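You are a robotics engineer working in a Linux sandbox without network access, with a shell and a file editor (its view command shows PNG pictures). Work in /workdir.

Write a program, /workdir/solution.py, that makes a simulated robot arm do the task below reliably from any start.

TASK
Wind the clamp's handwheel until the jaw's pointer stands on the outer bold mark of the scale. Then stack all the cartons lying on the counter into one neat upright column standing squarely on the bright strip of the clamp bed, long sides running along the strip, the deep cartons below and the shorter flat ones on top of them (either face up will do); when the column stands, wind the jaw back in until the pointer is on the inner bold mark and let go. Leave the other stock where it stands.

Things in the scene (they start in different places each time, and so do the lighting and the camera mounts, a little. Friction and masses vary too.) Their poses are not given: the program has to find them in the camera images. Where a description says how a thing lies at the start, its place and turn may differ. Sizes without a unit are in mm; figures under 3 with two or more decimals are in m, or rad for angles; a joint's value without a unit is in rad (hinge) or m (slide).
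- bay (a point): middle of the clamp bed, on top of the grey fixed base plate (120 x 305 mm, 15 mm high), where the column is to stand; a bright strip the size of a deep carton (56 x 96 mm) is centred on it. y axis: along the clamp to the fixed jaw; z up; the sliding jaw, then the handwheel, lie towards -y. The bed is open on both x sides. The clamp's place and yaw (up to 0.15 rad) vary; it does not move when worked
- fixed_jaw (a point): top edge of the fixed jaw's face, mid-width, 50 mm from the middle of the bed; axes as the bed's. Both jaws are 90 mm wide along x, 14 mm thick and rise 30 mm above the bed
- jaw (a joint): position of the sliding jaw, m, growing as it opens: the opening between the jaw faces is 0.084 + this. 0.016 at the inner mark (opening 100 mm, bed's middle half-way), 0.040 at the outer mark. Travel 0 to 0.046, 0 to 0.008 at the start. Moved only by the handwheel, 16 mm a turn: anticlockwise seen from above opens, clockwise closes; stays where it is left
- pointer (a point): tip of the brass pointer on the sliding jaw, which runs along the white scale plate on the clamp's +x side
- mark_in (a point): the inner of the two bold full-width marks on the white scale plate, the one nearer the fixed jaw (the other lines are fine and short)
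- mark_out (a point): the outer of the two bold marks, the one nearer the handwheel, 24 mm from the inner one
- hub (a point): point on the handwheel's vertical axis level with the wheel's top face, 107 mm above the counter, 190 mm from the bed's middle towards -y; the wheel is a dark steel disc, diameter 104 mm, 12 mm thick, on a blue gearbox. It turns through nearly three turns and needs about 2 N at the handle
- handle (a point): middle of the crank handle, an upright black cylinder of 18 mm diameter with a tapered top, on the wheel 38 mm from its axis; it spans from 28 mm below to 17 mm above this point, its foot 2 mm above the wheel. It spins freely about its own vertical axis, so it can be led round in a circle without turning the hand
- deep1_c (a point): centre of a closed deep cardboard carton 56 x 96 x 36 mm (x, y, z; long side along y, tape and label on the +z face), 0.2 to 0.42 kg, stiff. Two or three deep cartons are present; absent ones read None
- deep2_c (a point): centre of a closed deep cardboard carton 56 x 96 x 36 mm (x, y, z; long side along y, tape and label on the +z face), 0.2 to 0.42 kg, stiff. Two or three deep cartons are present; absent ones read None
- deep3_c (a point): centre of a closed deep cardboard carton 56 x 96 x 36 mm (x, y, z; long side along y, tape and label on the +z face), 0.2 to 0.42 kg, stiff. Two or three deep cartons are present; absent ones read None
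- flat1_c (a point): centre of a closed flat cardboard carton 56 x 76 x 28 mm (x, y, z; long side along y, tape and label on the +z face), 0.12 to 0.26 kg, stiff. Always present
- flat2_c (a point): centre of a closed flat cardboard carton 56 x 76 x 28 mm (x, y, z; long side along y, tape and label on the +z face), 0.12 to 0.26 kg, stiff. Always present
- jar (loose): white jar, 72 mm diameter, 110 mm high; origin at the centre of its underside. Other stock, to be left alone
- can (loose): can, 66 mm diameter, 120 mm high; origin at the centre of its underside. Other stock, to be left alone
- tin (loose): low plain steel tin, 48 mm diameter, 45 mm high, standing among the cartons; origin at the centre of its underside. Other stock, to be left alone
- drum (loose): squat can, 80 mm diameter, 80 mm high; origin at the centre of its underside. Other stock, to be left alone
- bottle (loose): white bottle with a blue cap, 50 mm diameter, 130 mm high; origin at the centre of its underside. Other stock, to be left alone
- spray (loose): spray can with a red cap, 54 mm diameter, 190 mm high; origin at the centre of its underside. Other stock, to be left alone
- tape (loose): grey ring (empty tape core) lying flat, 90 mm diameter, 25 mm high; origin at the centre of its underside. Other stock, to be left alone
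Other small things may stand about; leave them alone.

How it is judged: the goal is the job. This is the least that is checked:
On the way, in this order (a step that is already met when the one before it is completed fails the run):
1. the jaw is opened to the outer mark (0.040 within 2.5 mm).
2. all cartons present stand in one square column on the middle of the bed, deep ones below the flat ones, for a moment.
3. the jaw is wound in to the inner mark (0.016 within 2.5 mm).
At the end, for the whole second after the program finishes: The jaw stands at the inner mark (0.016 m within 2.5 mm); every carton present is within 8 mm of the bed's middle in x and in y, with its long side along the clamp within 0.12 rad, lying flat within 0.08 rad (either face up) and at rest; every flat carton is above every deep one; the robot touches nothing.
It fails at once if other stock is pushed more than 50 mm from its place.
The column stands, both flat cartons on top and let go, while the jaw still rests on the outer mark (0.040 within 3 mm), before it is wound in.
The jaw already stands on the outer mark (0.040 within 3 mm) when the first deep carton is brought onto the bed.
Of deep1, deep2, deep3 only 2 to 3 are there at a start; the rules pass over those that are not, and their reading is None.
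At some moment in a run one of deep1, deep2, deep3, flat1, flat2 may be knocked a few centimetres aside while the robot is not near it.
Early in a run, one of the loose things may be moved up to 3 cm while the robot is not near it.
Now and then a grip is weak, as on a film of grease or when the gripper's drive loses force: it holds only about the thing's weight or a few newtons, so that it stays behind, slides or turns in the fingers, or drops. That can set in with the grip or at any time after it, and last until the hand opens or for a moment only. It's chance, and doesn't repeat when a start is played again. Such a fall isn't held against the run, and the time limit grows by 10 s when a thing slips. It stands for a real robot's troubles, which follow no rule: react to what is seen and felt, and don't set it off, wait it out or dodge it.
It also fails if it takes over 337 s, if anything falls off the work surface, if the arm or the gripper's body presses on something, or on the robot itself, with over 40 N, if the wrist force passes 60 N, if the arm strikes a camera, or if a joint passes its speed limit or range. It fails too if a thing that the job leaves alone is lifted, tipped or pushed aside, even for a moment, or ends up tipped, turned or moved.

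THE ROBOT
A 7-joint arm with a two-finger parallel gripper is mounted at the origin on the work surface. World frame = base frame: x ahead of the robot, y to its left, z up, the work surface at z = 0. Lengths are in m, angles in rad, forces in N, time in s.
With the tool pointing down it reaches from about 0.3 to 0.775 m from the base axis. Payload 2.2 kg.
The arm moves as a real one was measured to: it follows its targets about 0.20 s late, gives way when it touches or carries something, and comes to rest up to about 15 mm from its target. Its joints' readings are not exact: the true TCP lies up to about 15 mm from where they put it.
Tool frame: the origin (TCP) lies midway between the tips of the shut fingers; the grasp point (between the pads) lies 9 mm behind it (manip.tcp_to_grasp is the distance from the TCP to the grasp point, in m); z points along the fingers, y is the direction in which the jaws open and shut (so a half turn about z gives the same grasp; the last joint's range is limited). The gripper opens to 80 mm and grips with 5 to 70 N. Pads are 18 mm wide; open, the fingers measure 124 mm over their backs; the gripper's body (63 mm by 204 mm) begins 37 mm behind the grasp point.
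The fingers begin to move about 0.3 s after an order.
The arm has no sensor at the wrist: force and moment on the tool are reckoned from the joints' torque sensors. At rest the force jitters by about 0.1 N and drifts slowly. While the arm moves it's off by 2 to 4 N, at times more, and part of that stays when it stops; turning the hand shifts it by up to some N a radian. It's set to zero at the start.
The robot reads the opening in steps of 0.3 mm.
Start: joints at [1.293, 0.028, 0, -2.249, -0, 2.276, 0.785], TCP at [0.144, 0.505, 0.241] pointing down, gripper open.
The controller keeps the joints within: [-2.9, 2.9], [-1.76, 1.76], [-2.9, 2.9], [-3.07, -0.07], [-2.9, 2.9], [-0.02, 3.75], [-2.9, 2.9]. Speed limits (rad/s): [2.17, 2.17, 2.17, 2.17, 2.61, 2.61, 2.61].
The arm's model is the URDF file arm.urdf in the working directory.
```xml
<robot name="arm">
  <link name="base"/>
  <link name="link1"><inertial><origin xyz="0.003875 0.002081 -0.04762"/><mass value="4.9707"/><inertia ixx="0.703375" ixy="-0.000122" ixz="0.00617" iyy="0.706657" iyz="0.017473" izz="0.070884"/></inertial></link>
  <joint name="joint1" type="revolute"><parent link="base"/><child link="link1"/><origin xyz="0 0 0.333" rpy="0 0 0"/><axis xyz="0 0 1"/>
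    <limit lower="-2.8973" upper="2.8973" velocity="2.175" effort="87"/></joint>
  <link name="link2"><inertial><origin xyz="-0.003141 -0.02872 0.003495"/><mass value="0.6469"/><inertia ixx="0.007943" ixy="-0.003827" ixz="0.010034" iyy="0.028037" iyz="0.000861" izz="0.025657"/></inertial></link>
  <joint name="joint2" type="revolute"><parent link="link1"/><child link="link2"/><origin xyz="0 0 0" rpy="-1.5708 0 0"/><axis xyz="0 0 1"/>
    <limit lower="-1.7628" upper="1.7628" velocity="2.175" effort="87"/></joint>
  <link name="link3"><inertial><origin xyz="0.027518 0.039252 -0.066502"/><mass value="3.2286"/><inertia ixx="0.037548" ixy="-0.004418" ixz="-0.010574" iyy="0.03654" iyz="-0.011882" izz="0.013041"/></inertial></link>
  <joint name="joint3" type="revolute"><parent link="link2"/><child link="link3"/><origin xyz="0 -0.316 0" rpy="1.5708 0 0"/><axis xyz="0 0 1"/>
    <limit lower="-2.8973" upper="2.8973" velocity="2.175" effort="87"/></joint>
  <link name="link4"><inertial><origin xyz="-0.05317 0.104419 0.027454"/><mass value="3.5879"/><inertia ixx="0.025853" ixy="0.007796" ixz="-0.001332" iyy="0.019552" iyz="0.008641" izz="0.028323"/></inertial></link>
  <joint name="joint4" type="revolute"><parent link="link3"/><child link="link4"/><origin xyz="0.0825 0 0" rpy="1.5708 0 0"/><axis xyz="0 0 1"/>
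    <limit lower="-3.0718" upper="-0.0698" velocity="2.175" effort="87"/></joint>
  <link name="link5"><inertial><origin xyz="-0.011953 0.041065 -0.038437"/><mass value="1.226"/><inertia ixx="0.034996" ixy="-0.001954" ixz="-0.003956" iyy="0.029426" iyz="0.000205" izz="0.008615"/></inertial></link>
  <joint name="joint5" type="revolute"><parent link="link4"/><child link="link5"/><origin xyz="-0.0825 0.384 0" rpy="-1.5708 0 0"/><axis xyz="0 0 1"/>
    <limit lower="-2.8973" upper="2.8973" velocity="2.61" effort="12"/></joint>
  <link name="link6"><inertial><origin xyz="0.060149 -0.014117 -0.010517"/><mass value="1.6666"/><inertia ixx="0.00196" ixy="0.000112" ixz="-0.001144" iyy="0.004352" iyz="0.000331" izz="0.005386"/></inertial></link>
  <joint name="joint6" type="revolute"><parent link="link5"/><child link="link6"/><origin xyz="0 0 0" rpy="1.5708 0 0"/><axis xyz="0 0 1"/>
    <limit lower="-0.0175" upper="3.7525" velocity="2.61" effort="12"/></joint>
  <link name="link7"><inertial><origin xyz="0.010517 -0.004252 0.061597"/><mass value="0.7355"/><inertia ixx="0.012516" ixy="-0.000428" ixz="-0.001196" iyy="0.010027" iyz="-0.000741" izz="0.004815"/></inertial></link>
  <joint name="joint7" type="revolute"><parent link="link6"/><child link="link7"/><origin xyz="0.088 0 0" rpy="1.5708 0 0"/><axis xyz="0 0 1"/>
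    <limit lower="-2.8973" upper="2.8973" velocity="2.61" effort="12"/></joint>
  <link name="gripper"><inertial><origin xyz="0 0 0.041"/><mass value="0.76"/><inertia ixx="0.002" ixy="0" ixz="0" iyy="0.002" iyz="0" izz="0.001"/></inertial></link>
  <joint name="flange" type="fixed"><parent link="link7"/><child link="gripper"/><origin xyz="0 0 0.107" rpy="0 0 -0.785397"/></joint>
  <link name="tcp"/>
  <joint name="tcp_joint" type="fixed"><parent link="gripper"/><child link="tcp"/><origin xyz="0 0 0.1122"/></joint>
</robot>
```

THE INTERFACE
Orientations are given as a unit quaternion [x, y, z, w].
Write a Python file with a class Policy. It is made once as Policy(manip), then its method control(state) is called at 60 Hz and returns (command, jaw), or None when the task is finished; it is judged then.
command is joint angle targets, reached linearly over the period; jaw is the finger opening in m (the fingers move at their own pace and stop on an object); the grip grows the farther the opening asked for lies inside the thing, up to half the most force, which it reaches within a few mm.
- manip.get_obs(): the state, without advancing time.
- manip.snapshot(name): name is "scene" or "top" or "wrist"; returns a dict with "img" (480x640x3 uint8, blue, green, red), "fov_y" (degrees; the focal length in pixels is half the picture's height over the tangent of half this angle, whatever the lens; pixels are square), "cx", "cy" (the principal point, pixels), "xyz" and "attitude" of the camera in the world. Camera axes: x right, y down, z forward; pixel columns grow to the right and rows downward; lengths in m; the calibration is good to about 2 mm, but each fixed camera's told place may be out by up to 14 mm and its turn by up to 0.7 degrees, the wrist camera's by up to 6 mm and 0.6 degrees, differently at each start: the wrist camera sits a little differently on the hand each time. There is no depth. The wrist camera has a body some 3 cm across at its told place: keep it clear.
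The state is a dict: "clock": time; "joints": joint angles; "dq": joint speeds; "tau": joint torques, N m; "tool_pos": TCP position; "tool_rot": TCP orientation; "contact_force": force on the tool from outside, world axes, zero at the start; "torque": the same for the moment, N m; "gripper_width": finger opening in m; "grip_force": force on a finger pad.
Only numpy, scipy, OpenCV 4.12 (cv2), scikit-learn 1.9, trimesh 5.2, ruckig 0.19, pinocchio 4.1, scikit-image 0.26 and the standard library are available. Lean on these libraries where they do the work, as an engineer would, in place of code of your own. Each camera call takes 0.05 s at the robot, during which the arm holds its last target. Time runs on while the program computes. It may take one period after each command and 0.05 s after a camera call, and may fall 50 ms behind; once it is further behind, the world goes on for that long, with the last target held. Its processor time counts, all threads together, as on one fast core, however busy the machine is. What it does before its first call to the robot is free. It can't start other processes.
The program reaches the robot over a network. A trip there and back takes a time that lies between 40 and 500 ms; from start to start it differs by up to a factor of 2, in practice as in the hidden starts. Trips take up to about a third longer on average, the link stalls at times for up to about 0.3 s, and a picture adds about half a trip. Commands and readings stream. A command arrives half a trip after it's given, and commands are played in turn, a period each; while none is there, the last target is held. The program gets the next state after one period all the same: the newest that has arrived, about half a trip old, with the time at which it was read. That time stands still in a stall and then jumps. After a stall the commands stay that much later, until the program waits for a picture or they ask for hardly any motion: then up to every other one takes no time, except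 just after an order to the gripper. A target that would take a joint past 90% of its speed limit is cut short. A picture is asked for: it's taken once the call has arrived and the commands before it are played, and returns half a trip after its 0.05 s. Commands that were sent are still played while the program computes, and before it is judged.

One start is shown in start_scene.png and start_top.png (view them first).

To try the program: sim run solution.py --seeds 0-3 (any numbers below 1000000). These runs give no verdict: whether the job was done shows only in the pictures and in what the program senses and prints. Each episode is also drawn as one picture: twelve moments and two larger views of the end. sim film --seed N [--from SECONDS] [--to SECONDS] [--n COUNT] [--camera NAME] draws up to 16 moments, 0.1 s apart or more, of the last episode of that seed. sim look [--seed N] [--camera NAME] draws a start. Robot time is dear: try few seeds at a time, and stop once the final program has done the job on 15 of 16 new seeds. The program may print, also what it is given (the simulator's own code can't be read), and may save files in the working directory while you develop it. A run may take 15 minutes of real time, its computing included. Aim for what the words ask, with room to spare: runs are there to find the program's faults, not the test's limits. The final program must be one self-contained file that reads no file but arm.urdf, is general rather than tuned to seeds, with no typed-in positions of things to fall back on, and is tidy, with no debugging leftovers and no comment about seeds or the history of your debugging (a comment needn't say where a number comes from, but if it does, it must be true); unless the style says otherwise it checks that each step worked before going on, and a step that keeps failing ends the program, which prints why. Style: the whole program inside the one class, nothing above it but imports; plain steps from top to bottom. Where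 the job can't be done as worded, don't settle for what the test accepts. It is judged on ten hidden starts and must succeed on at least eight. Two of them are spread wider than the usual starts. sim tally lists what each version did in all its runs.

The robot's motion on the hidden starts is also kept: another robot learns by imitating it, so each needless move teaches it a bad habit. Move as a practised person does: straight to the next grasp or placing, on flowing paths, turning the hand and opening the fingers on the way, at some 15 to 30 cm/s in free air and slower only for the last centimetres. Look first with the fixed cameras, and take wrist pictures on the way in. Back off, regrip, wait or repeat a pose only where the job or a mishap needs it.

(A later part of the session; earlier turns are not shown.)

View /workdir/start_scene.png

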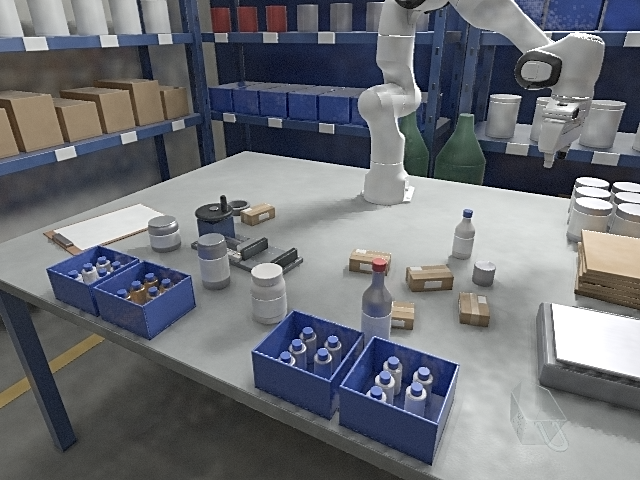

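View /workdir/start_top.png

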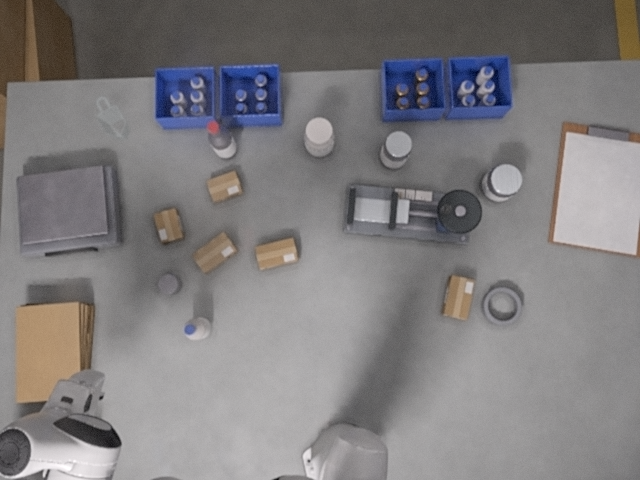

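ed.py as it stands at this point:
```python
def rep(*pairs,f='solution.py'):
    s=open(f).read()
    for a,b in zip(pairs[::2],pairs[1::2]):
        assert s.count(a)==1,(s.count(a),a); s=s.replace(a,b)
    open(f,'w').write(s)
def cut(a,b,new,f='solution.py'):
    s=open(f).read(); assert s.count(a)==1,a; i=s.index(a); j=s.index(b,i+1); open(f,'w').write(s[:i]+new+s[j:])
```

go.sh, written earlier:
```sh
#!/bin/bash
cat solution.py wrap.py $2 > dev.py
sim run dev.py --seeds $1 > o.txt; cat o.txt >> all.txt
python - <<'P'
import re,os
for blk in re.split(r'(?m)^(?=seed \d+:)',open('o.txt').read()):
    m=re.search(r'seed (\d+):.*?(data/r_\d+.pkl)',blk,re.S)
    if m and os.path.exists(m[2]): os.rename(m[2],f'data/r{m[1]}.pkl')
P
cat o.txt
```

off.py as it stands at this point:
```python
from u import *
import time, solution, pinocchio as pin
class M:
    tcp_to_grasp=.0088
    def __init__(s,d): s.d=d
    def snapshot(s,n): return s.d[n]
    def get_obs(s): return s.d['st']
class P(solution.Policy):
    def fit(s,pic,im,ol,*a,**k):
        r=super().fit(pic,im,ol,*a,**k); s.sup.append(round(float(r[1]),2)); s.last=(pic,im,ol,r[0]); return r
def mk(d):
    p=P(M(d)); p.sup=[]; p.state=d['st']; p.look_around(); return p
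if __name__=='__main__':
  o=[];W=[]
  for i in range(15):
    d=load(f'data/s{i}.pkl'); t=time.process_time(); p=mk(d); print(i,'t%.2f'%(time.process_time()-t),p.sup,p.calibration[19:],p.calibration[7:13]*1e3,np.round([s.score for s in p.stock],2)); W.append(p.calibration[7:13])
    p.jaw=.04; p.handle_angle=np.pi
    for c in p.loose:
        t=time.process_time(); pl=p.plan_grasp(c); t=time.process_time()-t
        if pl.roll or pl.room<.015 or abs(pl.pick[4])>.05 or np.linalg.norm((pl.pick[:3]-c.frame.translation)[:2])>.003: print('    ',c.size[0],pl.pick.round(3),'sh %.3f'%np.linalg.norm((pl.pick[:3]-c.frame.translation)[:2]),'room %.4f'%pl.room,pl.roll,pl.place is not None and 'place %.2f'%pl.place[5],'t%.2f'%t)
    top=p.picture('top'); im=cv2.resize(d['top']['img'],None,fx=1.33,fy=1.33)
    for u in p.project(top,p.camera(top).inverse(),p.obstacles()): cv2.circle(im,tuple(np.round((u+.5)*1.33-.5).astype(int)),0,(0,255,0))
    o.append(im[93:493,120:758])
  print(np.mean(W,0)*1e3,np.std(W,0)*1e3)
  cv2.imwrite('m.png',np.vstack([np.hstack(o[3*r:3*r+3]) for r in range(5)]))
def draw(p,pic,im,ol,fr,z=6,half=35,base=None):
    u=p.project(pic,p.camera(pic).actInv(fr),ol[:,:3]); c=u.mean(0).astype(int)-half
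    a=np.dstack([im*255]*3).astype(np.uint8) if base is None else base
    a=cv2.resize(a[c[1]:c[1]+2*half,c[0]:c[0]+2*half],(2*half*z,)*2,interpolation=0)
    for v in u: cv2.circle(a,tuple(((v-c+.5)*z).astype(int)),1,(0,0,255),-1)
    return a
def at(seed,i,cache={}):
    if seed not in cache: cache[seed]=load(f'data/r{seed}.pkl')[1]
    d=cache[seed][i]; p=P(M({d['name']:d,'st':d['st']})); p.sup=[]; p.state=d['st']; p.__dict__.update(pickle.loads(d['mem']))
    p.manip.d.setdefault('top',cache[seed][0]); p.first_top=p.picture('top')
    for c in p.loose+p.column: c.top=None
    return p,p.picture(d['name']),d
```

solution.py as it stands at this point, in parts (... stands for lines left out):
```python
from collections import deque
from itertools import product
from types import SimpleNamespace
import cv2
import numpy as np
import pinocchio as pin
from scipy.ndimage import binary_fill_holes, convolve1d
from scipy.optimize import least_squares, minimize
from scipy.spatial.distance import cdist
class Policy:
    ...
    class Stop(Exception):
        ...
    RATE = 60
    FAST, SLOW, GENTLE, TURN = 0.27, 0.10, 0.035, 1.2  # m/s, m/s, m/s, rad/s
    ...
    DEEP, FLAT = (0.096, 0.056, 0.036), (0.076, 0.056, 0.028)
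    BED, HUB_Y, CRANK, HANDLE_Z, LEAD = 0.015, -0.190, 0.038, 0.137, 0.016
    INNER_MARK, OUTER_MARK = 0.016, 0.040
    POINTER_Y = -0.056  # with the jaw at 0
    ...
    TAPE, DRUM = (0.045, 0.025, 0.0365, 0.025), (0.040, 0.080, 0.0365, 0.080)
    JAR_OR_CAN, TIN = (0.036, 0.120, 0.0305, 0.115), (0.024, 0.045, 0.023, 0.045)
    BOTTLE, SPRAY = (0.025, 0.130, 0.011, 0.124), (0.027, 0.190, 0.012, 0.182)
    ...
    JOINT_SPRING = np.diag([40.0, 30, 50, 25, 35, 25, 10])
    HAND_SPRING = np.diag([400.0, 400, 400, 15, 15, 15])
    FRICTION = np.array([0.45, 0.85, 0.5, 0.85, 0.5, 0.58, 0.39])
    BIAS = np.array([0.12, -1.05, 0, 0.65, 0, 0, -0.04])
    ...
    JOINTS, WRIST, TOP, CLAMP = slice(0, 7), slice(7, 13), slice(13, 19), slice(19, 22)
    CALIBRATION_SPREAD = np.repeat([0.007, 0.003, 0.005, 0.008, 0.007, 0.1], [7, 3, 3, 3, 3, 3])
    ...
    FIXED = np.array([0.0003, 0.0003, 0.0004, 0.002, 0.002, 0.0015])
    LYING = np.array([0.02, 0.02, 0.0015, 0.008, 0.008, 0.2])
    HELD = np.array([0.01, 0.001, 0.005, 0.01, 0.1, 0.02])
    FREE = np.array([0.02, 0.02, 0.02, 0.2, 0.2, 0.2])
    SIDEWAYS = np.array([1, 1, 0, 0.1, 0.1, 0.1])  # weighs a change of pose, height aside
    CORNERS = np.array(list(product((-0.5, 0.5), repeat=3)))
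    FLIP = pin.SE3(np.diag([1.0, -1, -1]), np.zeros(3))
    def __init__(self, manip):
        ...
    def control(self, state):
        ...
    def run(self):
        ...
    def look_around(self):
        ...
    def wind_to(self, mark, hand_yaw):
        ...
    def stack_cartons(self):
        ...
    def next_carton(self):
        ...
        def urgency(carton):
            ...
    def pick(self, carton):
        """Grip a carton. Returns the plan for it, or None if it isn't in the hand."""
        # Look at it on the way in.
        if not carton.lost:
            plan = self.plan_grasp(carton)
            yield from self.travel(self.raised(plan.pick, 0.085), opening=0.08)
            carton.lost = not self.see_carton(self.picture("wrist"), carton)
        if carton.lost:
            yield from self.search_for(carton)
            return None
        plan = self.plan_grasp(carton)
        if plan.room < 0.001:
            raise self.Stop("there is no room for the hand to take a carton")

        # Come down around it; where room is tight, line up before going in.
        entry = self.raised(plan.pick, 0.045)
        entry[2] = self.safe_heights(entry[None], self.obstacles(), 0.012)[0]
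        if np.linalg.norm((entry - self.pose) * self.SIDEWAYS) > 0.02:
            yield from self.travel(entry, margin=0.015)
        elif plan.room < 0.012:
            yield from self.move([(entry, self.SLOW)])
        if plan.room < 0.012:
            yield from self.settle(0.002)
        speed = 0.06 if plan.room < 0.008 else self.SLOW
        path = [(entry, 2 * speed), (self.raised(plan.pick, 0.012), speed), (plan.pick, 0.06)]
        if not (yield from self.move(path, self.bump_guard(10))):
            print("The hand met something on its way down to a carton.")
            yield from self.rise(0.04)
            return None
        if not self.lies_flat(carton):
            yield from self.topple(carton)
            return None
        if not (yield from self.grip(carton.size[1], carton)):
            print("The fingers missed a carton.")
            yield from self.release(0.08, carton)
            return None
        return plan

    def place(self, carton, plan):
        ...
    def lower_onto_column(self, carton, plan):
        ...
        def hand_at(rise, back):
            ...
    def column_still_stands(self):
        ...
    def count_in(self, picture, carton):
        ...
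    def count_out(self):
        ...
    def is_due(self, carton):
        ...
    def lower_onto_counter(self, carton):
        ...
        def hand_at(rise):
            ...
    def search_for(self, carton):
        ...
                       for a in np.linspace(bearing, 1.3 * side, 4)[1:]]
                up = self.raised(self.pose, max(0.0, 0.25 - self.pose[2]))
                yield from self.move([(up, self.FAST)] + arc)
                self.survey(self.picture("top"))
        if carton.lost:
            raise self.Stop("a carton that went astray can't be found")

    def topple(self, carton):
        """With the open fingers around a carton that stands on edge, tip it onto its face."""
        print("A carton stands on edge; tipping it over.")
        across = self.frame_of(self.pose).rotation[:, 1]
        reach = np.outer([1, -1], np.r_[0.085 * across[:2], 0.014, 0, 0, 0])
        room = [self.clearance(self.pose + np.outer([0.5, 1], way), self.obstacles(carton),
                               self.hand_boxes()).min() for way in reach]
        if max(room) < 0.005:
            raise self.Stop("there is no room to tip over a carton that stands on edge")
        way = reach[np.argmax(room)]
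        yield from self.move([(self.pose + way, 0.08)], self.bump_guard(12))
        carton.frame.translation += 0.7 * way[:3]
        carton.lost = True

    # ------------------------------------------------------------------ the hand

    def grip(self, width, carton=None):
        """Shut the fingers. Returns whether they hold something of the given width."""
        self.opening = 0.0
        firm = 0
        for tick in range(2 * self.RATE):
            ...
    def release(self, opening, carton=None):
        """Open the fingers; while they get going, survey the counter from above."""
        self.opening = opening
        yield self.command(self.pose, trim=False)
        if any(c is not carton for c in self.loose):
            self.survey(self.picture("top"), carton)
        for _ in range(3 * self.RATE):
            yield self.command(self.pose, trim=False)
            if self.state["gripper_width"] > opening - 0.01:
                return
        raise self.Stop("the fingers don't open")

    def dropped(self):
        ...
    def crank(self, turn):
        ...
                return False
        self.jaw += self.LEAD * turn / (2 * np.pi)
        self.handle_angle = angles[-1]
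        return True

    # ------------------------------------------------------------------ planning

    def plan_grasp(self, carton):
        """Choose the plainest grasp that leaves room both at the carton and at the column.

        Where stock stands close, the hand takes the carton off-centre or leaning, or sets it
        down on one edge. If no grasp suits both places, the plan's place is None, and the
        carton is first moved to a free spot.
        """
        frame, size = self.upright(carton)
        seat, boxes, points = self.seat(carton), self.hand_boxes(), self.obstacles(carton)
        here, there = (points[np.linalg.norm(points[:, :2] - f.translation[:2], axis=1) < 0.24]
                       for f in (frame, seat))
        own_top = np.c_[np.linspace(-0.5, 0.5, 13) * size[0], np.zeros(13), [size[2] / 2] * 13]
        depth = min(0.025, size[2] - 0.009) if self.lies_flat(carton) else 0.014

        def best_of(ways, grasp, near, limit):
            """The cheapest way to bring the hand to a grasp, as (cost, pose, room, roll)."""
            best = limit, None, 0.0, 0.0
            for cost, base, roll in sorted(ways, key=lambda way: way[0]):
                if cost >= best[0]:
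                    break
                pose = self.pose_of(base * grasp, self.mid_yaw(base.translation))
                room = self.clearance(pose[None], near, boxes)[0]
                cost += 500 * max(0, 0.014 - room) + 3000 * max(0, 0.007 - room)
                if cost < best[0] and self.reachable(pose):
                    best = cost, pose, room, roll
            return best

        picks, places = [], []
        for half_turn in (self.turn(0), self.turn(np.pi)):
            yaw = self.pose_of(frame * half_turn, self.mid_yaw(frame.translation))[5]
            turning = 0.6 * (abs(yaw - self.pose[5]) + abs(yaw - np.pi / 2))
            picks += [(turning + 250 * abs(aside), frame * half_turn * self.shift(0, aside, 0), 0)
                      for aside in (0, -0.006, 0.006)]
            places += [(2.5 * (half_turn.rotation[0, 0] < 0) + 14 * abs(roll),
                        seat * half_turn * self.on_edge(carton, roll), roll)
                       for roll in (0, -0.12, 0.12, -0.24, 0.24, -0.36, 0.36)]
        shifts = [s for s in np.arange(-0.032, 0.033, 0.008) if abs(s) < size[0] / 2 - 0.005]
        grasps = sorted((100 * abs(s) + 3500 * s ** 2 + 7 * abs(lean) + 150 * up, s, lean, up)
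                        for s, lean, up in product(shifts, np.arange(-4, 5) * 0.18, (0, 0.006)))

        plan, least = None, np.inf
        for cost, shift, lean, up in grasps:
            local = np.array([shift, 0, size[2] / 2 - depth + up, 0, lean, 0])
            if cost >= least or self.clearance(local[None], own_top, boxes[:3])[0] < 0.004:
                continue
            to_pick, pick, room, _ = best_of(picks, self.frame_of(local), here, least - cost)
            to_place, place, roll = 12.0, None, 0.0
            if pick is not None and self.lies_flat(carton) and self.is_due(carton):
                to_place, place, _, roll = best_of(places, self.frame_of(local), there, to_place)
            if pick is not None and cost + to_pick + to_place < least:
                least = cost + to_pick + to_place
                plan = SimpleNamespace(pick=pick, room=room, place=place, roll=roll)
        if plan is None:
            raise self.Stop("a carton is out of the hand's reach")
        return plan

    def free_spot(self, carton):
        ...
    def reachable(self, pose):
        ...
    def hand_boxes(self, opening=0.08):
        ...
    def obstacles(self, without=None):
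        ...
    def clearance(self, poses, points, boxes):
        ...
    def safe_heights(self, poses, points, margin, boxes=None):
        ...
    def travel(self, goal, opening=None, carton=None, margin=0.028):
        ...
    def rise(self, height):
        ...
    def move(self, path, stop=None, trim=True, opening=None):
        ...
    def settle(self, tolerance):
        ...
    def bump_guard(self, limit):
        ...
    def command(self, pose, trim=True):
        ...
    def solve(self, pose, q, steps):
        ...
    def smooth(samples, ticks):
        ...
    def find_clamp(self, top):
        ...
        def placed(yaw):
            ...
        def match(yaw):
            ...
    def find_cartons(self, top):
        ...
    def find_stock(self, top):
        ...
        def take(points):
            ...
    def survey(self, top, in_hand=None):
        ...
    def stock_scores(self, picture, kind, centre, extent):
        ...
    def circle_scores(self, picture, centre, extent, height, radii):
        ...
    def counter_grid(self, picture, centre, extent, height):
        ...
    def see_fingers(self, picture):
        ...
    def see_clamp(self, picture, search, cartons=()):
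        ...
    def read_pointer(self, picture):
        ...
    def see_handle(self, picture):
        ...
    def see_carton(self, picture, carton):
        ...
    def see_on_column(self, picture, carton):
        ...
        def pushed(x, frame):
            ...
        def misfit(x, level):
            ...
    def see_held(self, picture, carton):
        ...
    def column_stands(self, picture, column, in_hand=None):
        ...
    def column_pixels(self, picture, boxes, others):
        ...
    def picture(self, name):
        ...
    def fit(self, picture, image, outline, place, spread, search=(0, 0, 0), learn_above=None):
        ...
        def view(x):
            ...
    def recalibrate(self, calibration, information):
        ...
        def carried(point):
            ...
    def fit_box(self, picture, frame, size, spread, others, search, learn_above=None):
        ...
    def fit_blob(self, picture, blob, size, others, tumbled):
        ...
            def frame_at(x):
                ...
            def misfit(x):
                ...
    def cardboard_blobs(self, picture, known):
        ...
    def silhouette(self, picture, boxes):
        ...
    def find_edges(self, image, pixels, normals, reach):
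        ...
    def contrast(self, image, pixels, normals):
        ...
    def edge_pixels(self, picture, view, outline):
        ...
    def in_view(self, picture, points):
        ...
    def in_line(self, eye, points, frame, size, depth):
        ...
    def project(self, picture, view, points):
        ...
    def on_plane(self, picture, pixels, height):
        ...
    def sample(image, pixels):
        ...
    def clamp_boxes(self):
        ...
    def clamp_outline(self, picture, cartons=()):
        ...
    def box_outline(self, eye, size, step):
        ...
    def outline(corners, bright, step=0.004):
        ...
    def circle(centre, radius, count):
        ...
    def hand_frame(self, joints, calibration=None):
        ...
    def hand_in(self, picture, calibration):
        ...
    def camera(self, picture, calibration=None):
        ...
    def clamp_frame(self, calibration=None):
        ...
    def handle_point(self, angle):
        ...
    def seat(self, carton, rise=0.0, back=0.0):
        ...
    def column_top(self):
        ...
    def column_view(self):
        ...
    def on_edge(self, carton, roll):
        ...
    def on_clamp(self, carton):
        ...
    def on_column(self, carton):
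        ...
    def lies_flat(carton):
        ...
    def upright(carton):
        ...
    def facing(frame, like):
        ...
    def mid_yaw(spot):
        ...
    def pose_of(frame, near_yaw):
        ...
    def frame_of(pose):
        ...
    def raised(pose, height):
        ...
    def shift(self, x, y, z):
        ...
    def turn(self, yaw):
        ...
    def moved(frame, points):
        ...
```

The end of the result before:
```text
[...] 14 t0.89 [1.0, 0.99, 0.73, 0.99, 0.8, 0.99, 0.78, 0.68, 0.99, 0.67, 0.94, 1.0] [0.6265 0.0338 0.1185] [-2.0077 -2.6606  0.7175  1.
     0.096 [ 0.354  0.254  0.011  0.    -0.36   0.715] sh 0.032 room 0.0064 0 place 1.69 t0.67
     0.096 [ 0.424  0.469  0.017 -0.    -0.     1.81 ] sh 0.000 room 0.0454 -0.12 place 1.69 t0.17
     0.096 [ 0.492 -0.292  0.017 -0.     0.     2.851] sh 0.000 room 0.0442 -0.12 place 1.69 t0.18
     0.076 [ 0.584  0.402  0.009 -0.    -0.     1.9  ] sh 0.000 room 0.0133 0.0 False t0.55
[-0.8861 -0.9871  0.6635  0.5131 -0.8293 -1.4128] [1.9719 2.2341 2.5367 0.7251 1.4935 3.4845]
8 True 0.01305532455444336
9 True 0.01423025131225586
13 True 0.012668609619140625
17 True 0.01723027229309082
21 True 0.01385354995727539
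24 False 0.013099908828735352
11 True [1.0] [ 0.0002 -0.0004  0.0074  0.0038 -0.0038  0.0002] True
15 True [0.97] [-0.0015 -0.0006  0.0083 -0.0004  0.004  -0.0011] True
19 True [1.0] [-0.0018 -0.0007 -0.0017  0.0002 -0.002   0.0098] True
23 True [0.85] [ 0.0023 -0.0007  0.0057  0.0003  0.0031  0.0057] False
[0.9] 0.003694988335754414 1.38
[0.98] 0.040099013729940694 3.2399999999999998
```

```bash
cd /workdir; python - <<'E'
from ed import *
cut("    def topple","    # ------------------------------------------------------------------ the hand",'''    def push(self, carton, plan):
        """Push a carton with the shut fingers, which stand beside it."""
        print("A carton can't be gripped as it lies; pushing it.")
        yield from self.move([(plan.pick + plan.push, 0.07)], self.bump_guard(15))
        yield from self.move([(self.raised(self.pose - 0.15 * plan.push, 0.02), self.SLOW)])
        carton.frame = self.shift(*0.85 * plan.push[:2], 0) * carton.frame
        carton.lost = not self.lies_flat(carton)

''')
rep('''            plan = self.plan_grasp(carton)
            yield from self.travel(self.raised(plan.pick, 0.085), opening=0.08)''','''            plan = self.plan_for(carton)
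            view = self.raised(plan.pick, 0.085)
            if plan.push is not None:
                view[:2] = carton.frame.translation[:2]
            yield from self.travel(view, opening=plan.opening)''',
'''        plan = self.plan_grasp(carton)
        if plan.room < 0.001:
            raise self.Stop("there is no room for the hand to take a carton")
''','''        plan = self.plan_for(carton)
        if plan.room < 0.001:
            raise self.Stop("there is no room for the hand to take a carton")
        self.opening = plan.opening
''',
'''        if not self.lies_flat(carton):
            yield from self.topple(carton)''','''        if plan.push is not None:
            yield from self.push(carton, plan)''',
'''        speed = 0.06 if plan''','''        yield from self.await_fingers()
        speed = 0.06 if plan''',
'''        for _ in range(3 * self.RATE):
            yield self.command(self.pose, trim=False)
            if self.state["gripper_width"] > opening - 0.01:
                return
        raise self.Stop("the fingers don't open")
''','''        yield from self.await_fingers()

    def await_fingers(self):
        for _ in range(3 * self.RATE):
            if abs(self.state["gripper_width"] - self.opening) < 0.01:
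                return
            yield self.command(self.pose, trim=False)
        raise self.Stop("the fingers don't reach the opening asked for")
''',
'''    def plan_grasp(self, carton):''','''    def plan_for(self, carton):
        """A grasp if there is one with room to spare, or else a push that frees the carton."""
        grasp = self.plan_grasp(carton) if self.lies_flat(carton) else None
        if grasp and (grasp.room > 0.008 or self.on_clamp(carton)):
            return grasp
        plans = [plan for plan in (grasp, self.plan_push(carton)) if plan]
        if not plans:
            raise self.Stop("a carton is out of the hand's reach")
        return max(plans, key=lambda plan: plan.room)

    def plan_push(self, carton):
        """Slide a hemmed-in carton out lengthwise, or tip over one that stands on edge."""
        frame, size = self.upright(carton)
        flat, centre = self.lies_flat(carton), frame.translation
        points, boxes = self.obstacles(carton), self.hand_boxes(0.0)
        heading = self.pose_of(frame, 0.0)[5] + (0 if flat else np.pi / 2)
        length, width = size[:2] if flat else size[1::-1]
        height = centre[2] - 0.003 if flat else centre[2] + size[2] / 2 - 0.012
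        ahead = 0.065 if flat else size[2]
        plan, least = None, np.inf
        for way, quarter in product(heading + np.array([0, np.pi]), np.arange(4) * np.pi / 2):
            along = self.frame_of([*centre[:2], height, 0, 0, way])
            start = along * self.shift(-length / 2 - 0.025, 0, 0) * self.turn(quarter)
            start = self.pose_of(start, self.mid_yaw(centre))
            push = np.r_[along.rotation @ [0.075, 0, 0 if flat else 0.014], 0, 0, 0]
            lane = np.array([[(length + ahead) / 2, 0, 0, ahead / 2, width / 2, 0.012]])
            room = min(self.clearance(np.linspace(start, start + push, 6), points, boxes).min(),
                       self.clearance(self.pose_of(along, 0.0)[None], points, lane)[0] - 0.005)
            cost = abs(start[5] - self.pose[5]) - 1000 * min(room, 0.02)
            if cost < least and self.reachable(start) and self.reachable(start + push):
                plan, least = SimpleNamespace(pick=start, room=room, opening=0.0, push=push), cost
        return plan

    def plan_grasp(self, carton):''',
" if self.lies_flat(carton) else 0.014","",
"SimpleNamespace(pick=pick, room=room, place=place, roll=roll)\n        if plan is None:\n            raise self.Stop(\"a carton is out of the hand's reach\")\n","SimpleNamespace(pick=pick, room=room, opening=0.08, push=None,\n                                       place=place, roll=roll)\n",
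"to_place, place, roll = 12.0, None, 0.0\n            if pick is not None and self.lies_flat(carton) and self.is_due(carton):","to_place, place, roll = 12.0 * self.is_due(carton), None, 0.0\n            if pick is not None and self.is_due(carton):",
"np.arange(-0.032, 0.033, 0.008) if abs(s) < size[0] / 2 - 0.005]","np.arange(-0.032, 0.033, 0.008) if abs(s) < size[0] / 2 - 0.012]")
rep("pl=p.plan_grasp(c)","pl=p.plan_for(c)","        if pl.roll or","        if pl.push is not None: print('   PUSH',c.size,pl.pick,pl.push[:2],pl.room)\n        elif pl.roll or",f='off.py')
E
export OMP_NUM_THREADS=1; python off.py | grep -E "PUSH|^[0-9]" | cut -c1-130 | grep -B1 PUSH; time ./go.sh 2,8,11 || true
```

```text
8 t0.86 [1.0, 0.96, 0.78, 0.99, 0.77, 0.67, 0.99, 0.68, 0.97, 0.99, 0.79, 1.0] [ 0.6189 -0.0496  0.0823] [ 1.3648 -1.5228  1.5867 
   PUSH (0.096, 0.056, 0.036) [ 0.6433  0.0795  0.015   0.     -0.      2.4673] [0.0468 0.0586] 0.016000000000000014
--
14 t0.85 [1.0, 0.99, 0.73, 0.99, 0.8, 0.99, 0.78, 0.68, 0.99, 0.67, 0.94, 1.0] [0.6265 0.0338 0.1185] [-2.0077 -2.6606  0.7175  1.
   PUSH (0.096, 0.056, 0.036) [ 0.4333  0.3227  0.015   0.      0.     -0.856 ] [-0.0566 -0.0492] 0.016017132234451732
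seed 2: ran (82.02 s, 1.16 s of it while the program computed)
  peaks (forces smoothed over 0.04 s; joint_speed as a share of its limit): {'wrist_N': 11.21, 'joint_speed': 0.39}
  printed:
      4.4 clamp#2 0.98 [-3.4, -19.4, 5.2]
      4.4 pointer True 4.00 -> 4.86
      4.4 handle 1.83 phase -0.08
     11.7 clamp#3 0.95 [-0.3, 0.8, 0.2]
     11.7 pointer True 40.00 -> 40.17
     15.3 carton#5 4 True 0.87 [-4.8 -0.   1.7] z 0.0197 [-0.  0.  1.]
     20.1 plan 4 [ 0.662  0.221  0.019  0.    -0.36   2.03 ] shift 0.016 room 0.0070 -0.24 1.5
     22.6 held#7 [0.89] [0.4, 0.1, -2.0, 2.6, 23.1, 13.0]
     22.6 clamp#7 0.0 [0.0, 0.0, 0.0]
     25.5 COLUMN#9 1 False (0.85, [2.1, 4.3, -1.1, 0.0, 0.0, -37.0])
    A carton doesn't seem to stand squarely on the column.
     27.1 COLUMN#10 1 False (0.94, [-2.9, 5.0, -0.4, 0.0, 0.0, -41.4])
     27.1 carton#10 4 True 0.94 [ 0.2 -1.9 -6.3] z 0.0327 [-0. -0.  1.]
     29.0 carton#11 4 True 0.89 [-0.9  1.9  1.6] z 0.0344 [-0. -0.  1.]
     32.4 plan 4 [ 0.611 -0.155  0.033  0.    -0.54   1.408] shift 0.032 room 0.0073 -0.12 1.5
    A carton slipped out of the fingers.
     35.6 COLUMN#14 1 True (0.92, [-3.2, 2.8, -0.2, 0.0, 0.0, -0.2])
     38.1 carton#15 3 True 0.93 [-2.2 -0.5  0.2] z 0.0182 [ 0. -0.  1.]
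     40.4 plan 3 [ 0.479  0.346  0.011  0.    -0.18   0.869] shift 0.000 room 0.0156 -0.24 1.5
     43.0 held#17 [0.97] [1.3, 0.0, -1.0, 1.6, -0.0, -0.2]
     45.9 COLUMN#19 2 True (1.0, [-0.0, 0.7, -0.0, -0.0, 0.0, 21.9])
     48.6 carton#20 0 True 1.0 [ 2.   0.7 -0.3] z 0.0177 [-0. -0.  1.]
     50.6 plan 0 [0.348 0.304 0.011 0.    0.    2.152] shift 0.000 room 0.0498 0 1.4
     53.0 held#22 [1.0] [0.3, 0.1, -0.4, 1.4, -2.3, -3.1]
     55.3 COLUMN#24 3 True (1.0, [0.2, 1.4, -0.3, -0.0, 0.0, 7.0])
     57.5 carton#25 2 True 0.92 [0.3 0.5 0.4] z 0.0144 [-0.  0.  1.]
     59.7 plan 2 [0.486 0.223 0.009 0.    0.    1.629] shift 0.000 room 0.0400 0 1.4
     61.6 held#27 [1.0] [-0.2, -0.0, -0.4, 0.6, 20.9, -6.6]
     63.9 COLUMN#29 4 True (0.92, [0.8, 0.6, -0.7, -0.0, -0.0, 2.2])
     65.7 carton#30 1 True 0.89 [0.2 2.4 0.5] z 0.0145 [0. 0. 1.]
     67.7 plan 1 [ 0.428 -0.22   0.009  0.    -0.     0.187] shift 0.000 room 0.0344 0 1.4
     69.4 held#32 [1.0] [-0.3, 0.2, -1.5, -0.1, -3.9, -12.5]
     71.6 COLUMN#33 5 True (0.96, [-0.3, 0.6, -0.8, 0.0, -0.0, 5.6])
     73.0 clamp#34 0.94 [-0.2, -0.5, -0.2]
     73.0 pointer True 40.17 -> 39.91
     73.0 handle 3.04 phase -0.06
     78.9 clamp#35 0.95 [0.1, 0.2, 0.2]
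     78.9 pointer True 16.00 -> 16.22
    Done: 5 cartons stacked, jaw at 16.2 mm.
    data/r_344272.pkl [4.7, 7.3, 4.9, -7.7, 16.0, -6.9, -1.3, -1.1, -3.8, -1.6, 1.7, -4.8, -5.4]
seed 8: ran (78.97 s, 0.74 s of it while the program computed)
  peaks (forces smoothed over 0.04 s; joint_speed as a share of its limit): {'wrist_N': 11.22, 'joint_speed': 0.49}
  printed:
      4.1 clamp#2 0.98 [3.8, -4.7, 4.3]
      4.1 pointer True 4.00 -> 5.02
      4.1 handle 1.91 phase -0.07
     11.7 clamp#3 0.97 [-0.2, 0.6, 0.1]
     11.7 pointer True 40.00 -> 40.07
     15.4 carton#5 4 True 1.0 [-1.7 -0.9 -1.4] z 0.0166 [-0. -0.  1.]
    A carton can't be gripped as it lies; pushing it.
     21.7 carton#6 4 True 1.0 [ 0.7 -0.1  1.2] z 0.0179 [-0. -0.  1.]
     25.7 plan 4 [0.713 0.183 0.017 0.    0.    0.934] shift 0.017 room 0.0020 -0.12 1.7
     27.9 held#8 [0.89] [1.3, -0.4, -0.2, 0.4, -3.5, -19.0]
     27.9 clamp#8 1.0 [-0.1, -0.1, -0.0]
     31.2 COLUMN#10 1 False (0.98, [0.4, 2.9, -0.2, 0.0, 0.0, -4.6])
    A carton doesn't seem to stand squarely on the column.
     32.1 COLUMN#11 1 True (0.98, [0.1, 3.3, 1.0, 0.0, 0.0, -13.4])
     33.6 carton#12 1 True 0.99 [-1.8 -4.9 -2.1] z 0.0159 [0. 0. 1.]
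     35.7 plan 1 [ 0.455  0.132  0.015 -0.    -0.     2.294] shift 0.000 room 0.0164 -0.12 1.7
     37.1 held#14 [1.0] [-1.9, 0.0, 0.3, 0.3, 0.8, -0.1]
     39.3 COLUMN#16 2 True (1.0, [0.9, 1.6, -1.2, -0.0, 0.0, 2.4])
     41.7 carton#17 0 True 0.86 [-1.   2.6 -0.6] z 0.0174 [-0. -0.  1.]
     43.9 plan 0 [ 0.391 -0.419  0.01   0.     0.     2.446] shift 0.000 room 0.0555 0 1.7
     46.2 held#19 [1.0] [0.6, -0.1, -0.2, 0.2, 4.8, 4.8]
     48.4 COLUMN#21 3 True (1.0, [-0.0, 1.7, -0.8, 0.0, 0.0, -0.4])
     50.9 carton#22 3 True 0.94 [ 3.3 -2.5 -0.1] z 0.0139 [ 0. -0.  1.]
     53.1 plan 3 [0.552 0.403 0.009 0.    0.18  0.26 ] shift 0.016 room 0.0131 0 1.6
     55.5 held#24 [0.0, 0.0, 0.0, 0.0, 0.0, 0.0, 0.0, 0.0, 0.0, 0.7, 0.0, 0.0, 0.0, 0.34] [-1.4, -0.3, -12.6, 1.9, -379.1, 11.3]
     58.5 COLUMN#26 4 True (1.0, [-4.0, 0.1, -0.3, 0.0, 0.0, -15.2])
     61.2 carton#27 2 True 0.98 [ 3.8 -1.7 -0.4] z 0.0136 [0. 0. 1.]
     63.4 plan 2 [ 0.479  0.458  0.009 -0.    -0.     2.351] shift 0.000 room 0.0340 0 1.6
     66.0 held#29 [1.0] [0.0, -0.1, -0.1, -1.0, 15.9, 1.3]
     68.4 COLUMN#30 5 True (1.0, [1.2, 0.7, -1.2, 0.0, 0.0, -3.4])
     69.8 clamp#31 0.96 [-0.0, -0.7, -0.3]
     69.8 pointer True 40.07 -> 40.00
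     69.8 handle 3.09 phase -0.05
     75.8 clamp#32 0.97 [0.1, 0.1, 0.0]
     75.8 pointer True 16.00 -> 16.20
    Done: 5 cartons stacked, jaw at 16.2 mm.
    data/r_361760.pkl [-3.5, 8.5, 3.4, -5.1, 17.4, -6.0, -4.6, 1.7, -1.6, 1.5, 1.7, -4.5, -6.5]
seed 11: ran (72.33 s, 0.78 s of it while the program computed)
  peaks (forces smoothed over 0.04 s; joint_speed as a share of its limit): {'wrist_N': 10.67, 'joint_speed': 0.55}
  printed:
      3.6 clamp#2 1.0 [25.2, -5.6, 3.1]
      3.6 pointer True 4.00 -> 2.60
      3.6 handle 0.97 phase -0.05
     11.6 clamp#3 0.95 [-0.7, 1.8, 0.4]
     11.6 pointer True 40.00 -> 39.93
     13.9 carton#5 3 True 0.9 [-2.1 -1.  -0.6] z 0.0174 [-0. -0.  1.]
     16.2 plan 3 [ 0.475 -0.295  0.016  0.     0.    -0.08 ] shift 0.008 room 0.0140 0 1.4
     18.5 held#7 [0.85] [-1.9, -0.0, 1.1, -3.7, 1.8, 7.1]
     18.5 clamp#7 0.94 [0.5, 0.7, -0.1]
     21.3 COLUMN#9 1 True (1.0, [-0.8, 0.6, 0.2, 0.0, 0.0, -0.2])
     23.1 carton#10 4 True 0.95 [3.3 1.4 1. ] z 0.0190 [-0.  0.  1.]
     26.3 plan 4 [0.673 0.161 0.012 0.    0.    1.792] shift 0.025 room 0.0062 0 -1.7
     29.9 held#12 [0.0, 1.0] [0.7, 0.2, 0.8, -2.2, 24.4, 14.1]
     32.2 COLUMN#14 2 True (0.0, [0.0, 0.0, 0.0, 0.0, -0.0, 0.0])
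     34.6 carton#15 1 True 0.99 [-3.8  3.3 -0.1] z 0.0179 [-0.  0.  1.]
     36.7 plan 1 [0.346 0.427 0.011 0.    0.    0.207] shift 0.000 room 0.0159 0 1.4
     38.9 held#17 [1.0] [-0.9, 0.1, 0.7, -3.3, -2.2, 7.0]
     41.4 COLUMN#19 3 True (1.0, [0.2, 2.0, -0.2, 0.0, 0.0, -2.4])
     44.0 carton#20 2 True 0.83 [0.9 1.1 1.6] z 0.0156 [0. 0. 1.]
     47.5 plan 2 [ 0.485  0.322  0.017  0.    -0.54   3.023] shift 0.017 room 0.0032 0 1.4
     49.8 held#22 [0.89] [0.1, 0.4, -6.3, 0.9, 99.6, 2.7]
     52.4 COLUMN#24 4 True (1.0, [-0.2, -1.1, -0.8, -0.0, 0.0, 3.2])
     54.7 carton#25 0 True 0.99 [ 0.2  0.8 -0.4] z 0.0136 [-0. -0.  1.]
     57.0 plan 0 [0.383 0.315 0.009 0.    0.    2.744] shift 0.000 room 0.0237 0 1.4
     58.9 held#27 [1.0] [-0.4, 0.2, 0.7, -3.0, 16.2, 7.2]
     61.4 COLUMN#28 5 True (1.0, [-0.4, 0.5, -0.8, -0.0, -0.0, 1.1])
     62.8 clamp#29 0.96 [0.2, -1.1, -0.5]
     62.8 pointer True 39.93 -> 40.16
     62.8 handle 3.13 phase -0.07
     69.0 clamp#30 0.95 [-0.1, -0.2, 0.0]
     69.0 pointer True 16.00 -> 16.18
    Done: 5 cartons stacked, jaw at 16.2 mm.
    data/r_332582.pkl [6.4, 4.2, -3.0, -7.9, 19.3, -9.8, -1.2, -2.1, -3.5, -2.7, 3.3, -4.0, -6.2]
seed 2 drawn, picture: /workdir/pics/film_20_2.png
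seed 8 drawn, picture: /workdir/pics/film_20_8.png
seed 11 drawn, picture: /workdir/pics/film_20_11.png
3 run

real	4m22.306s
user	0m0.115s
sys	0m0.068s
```

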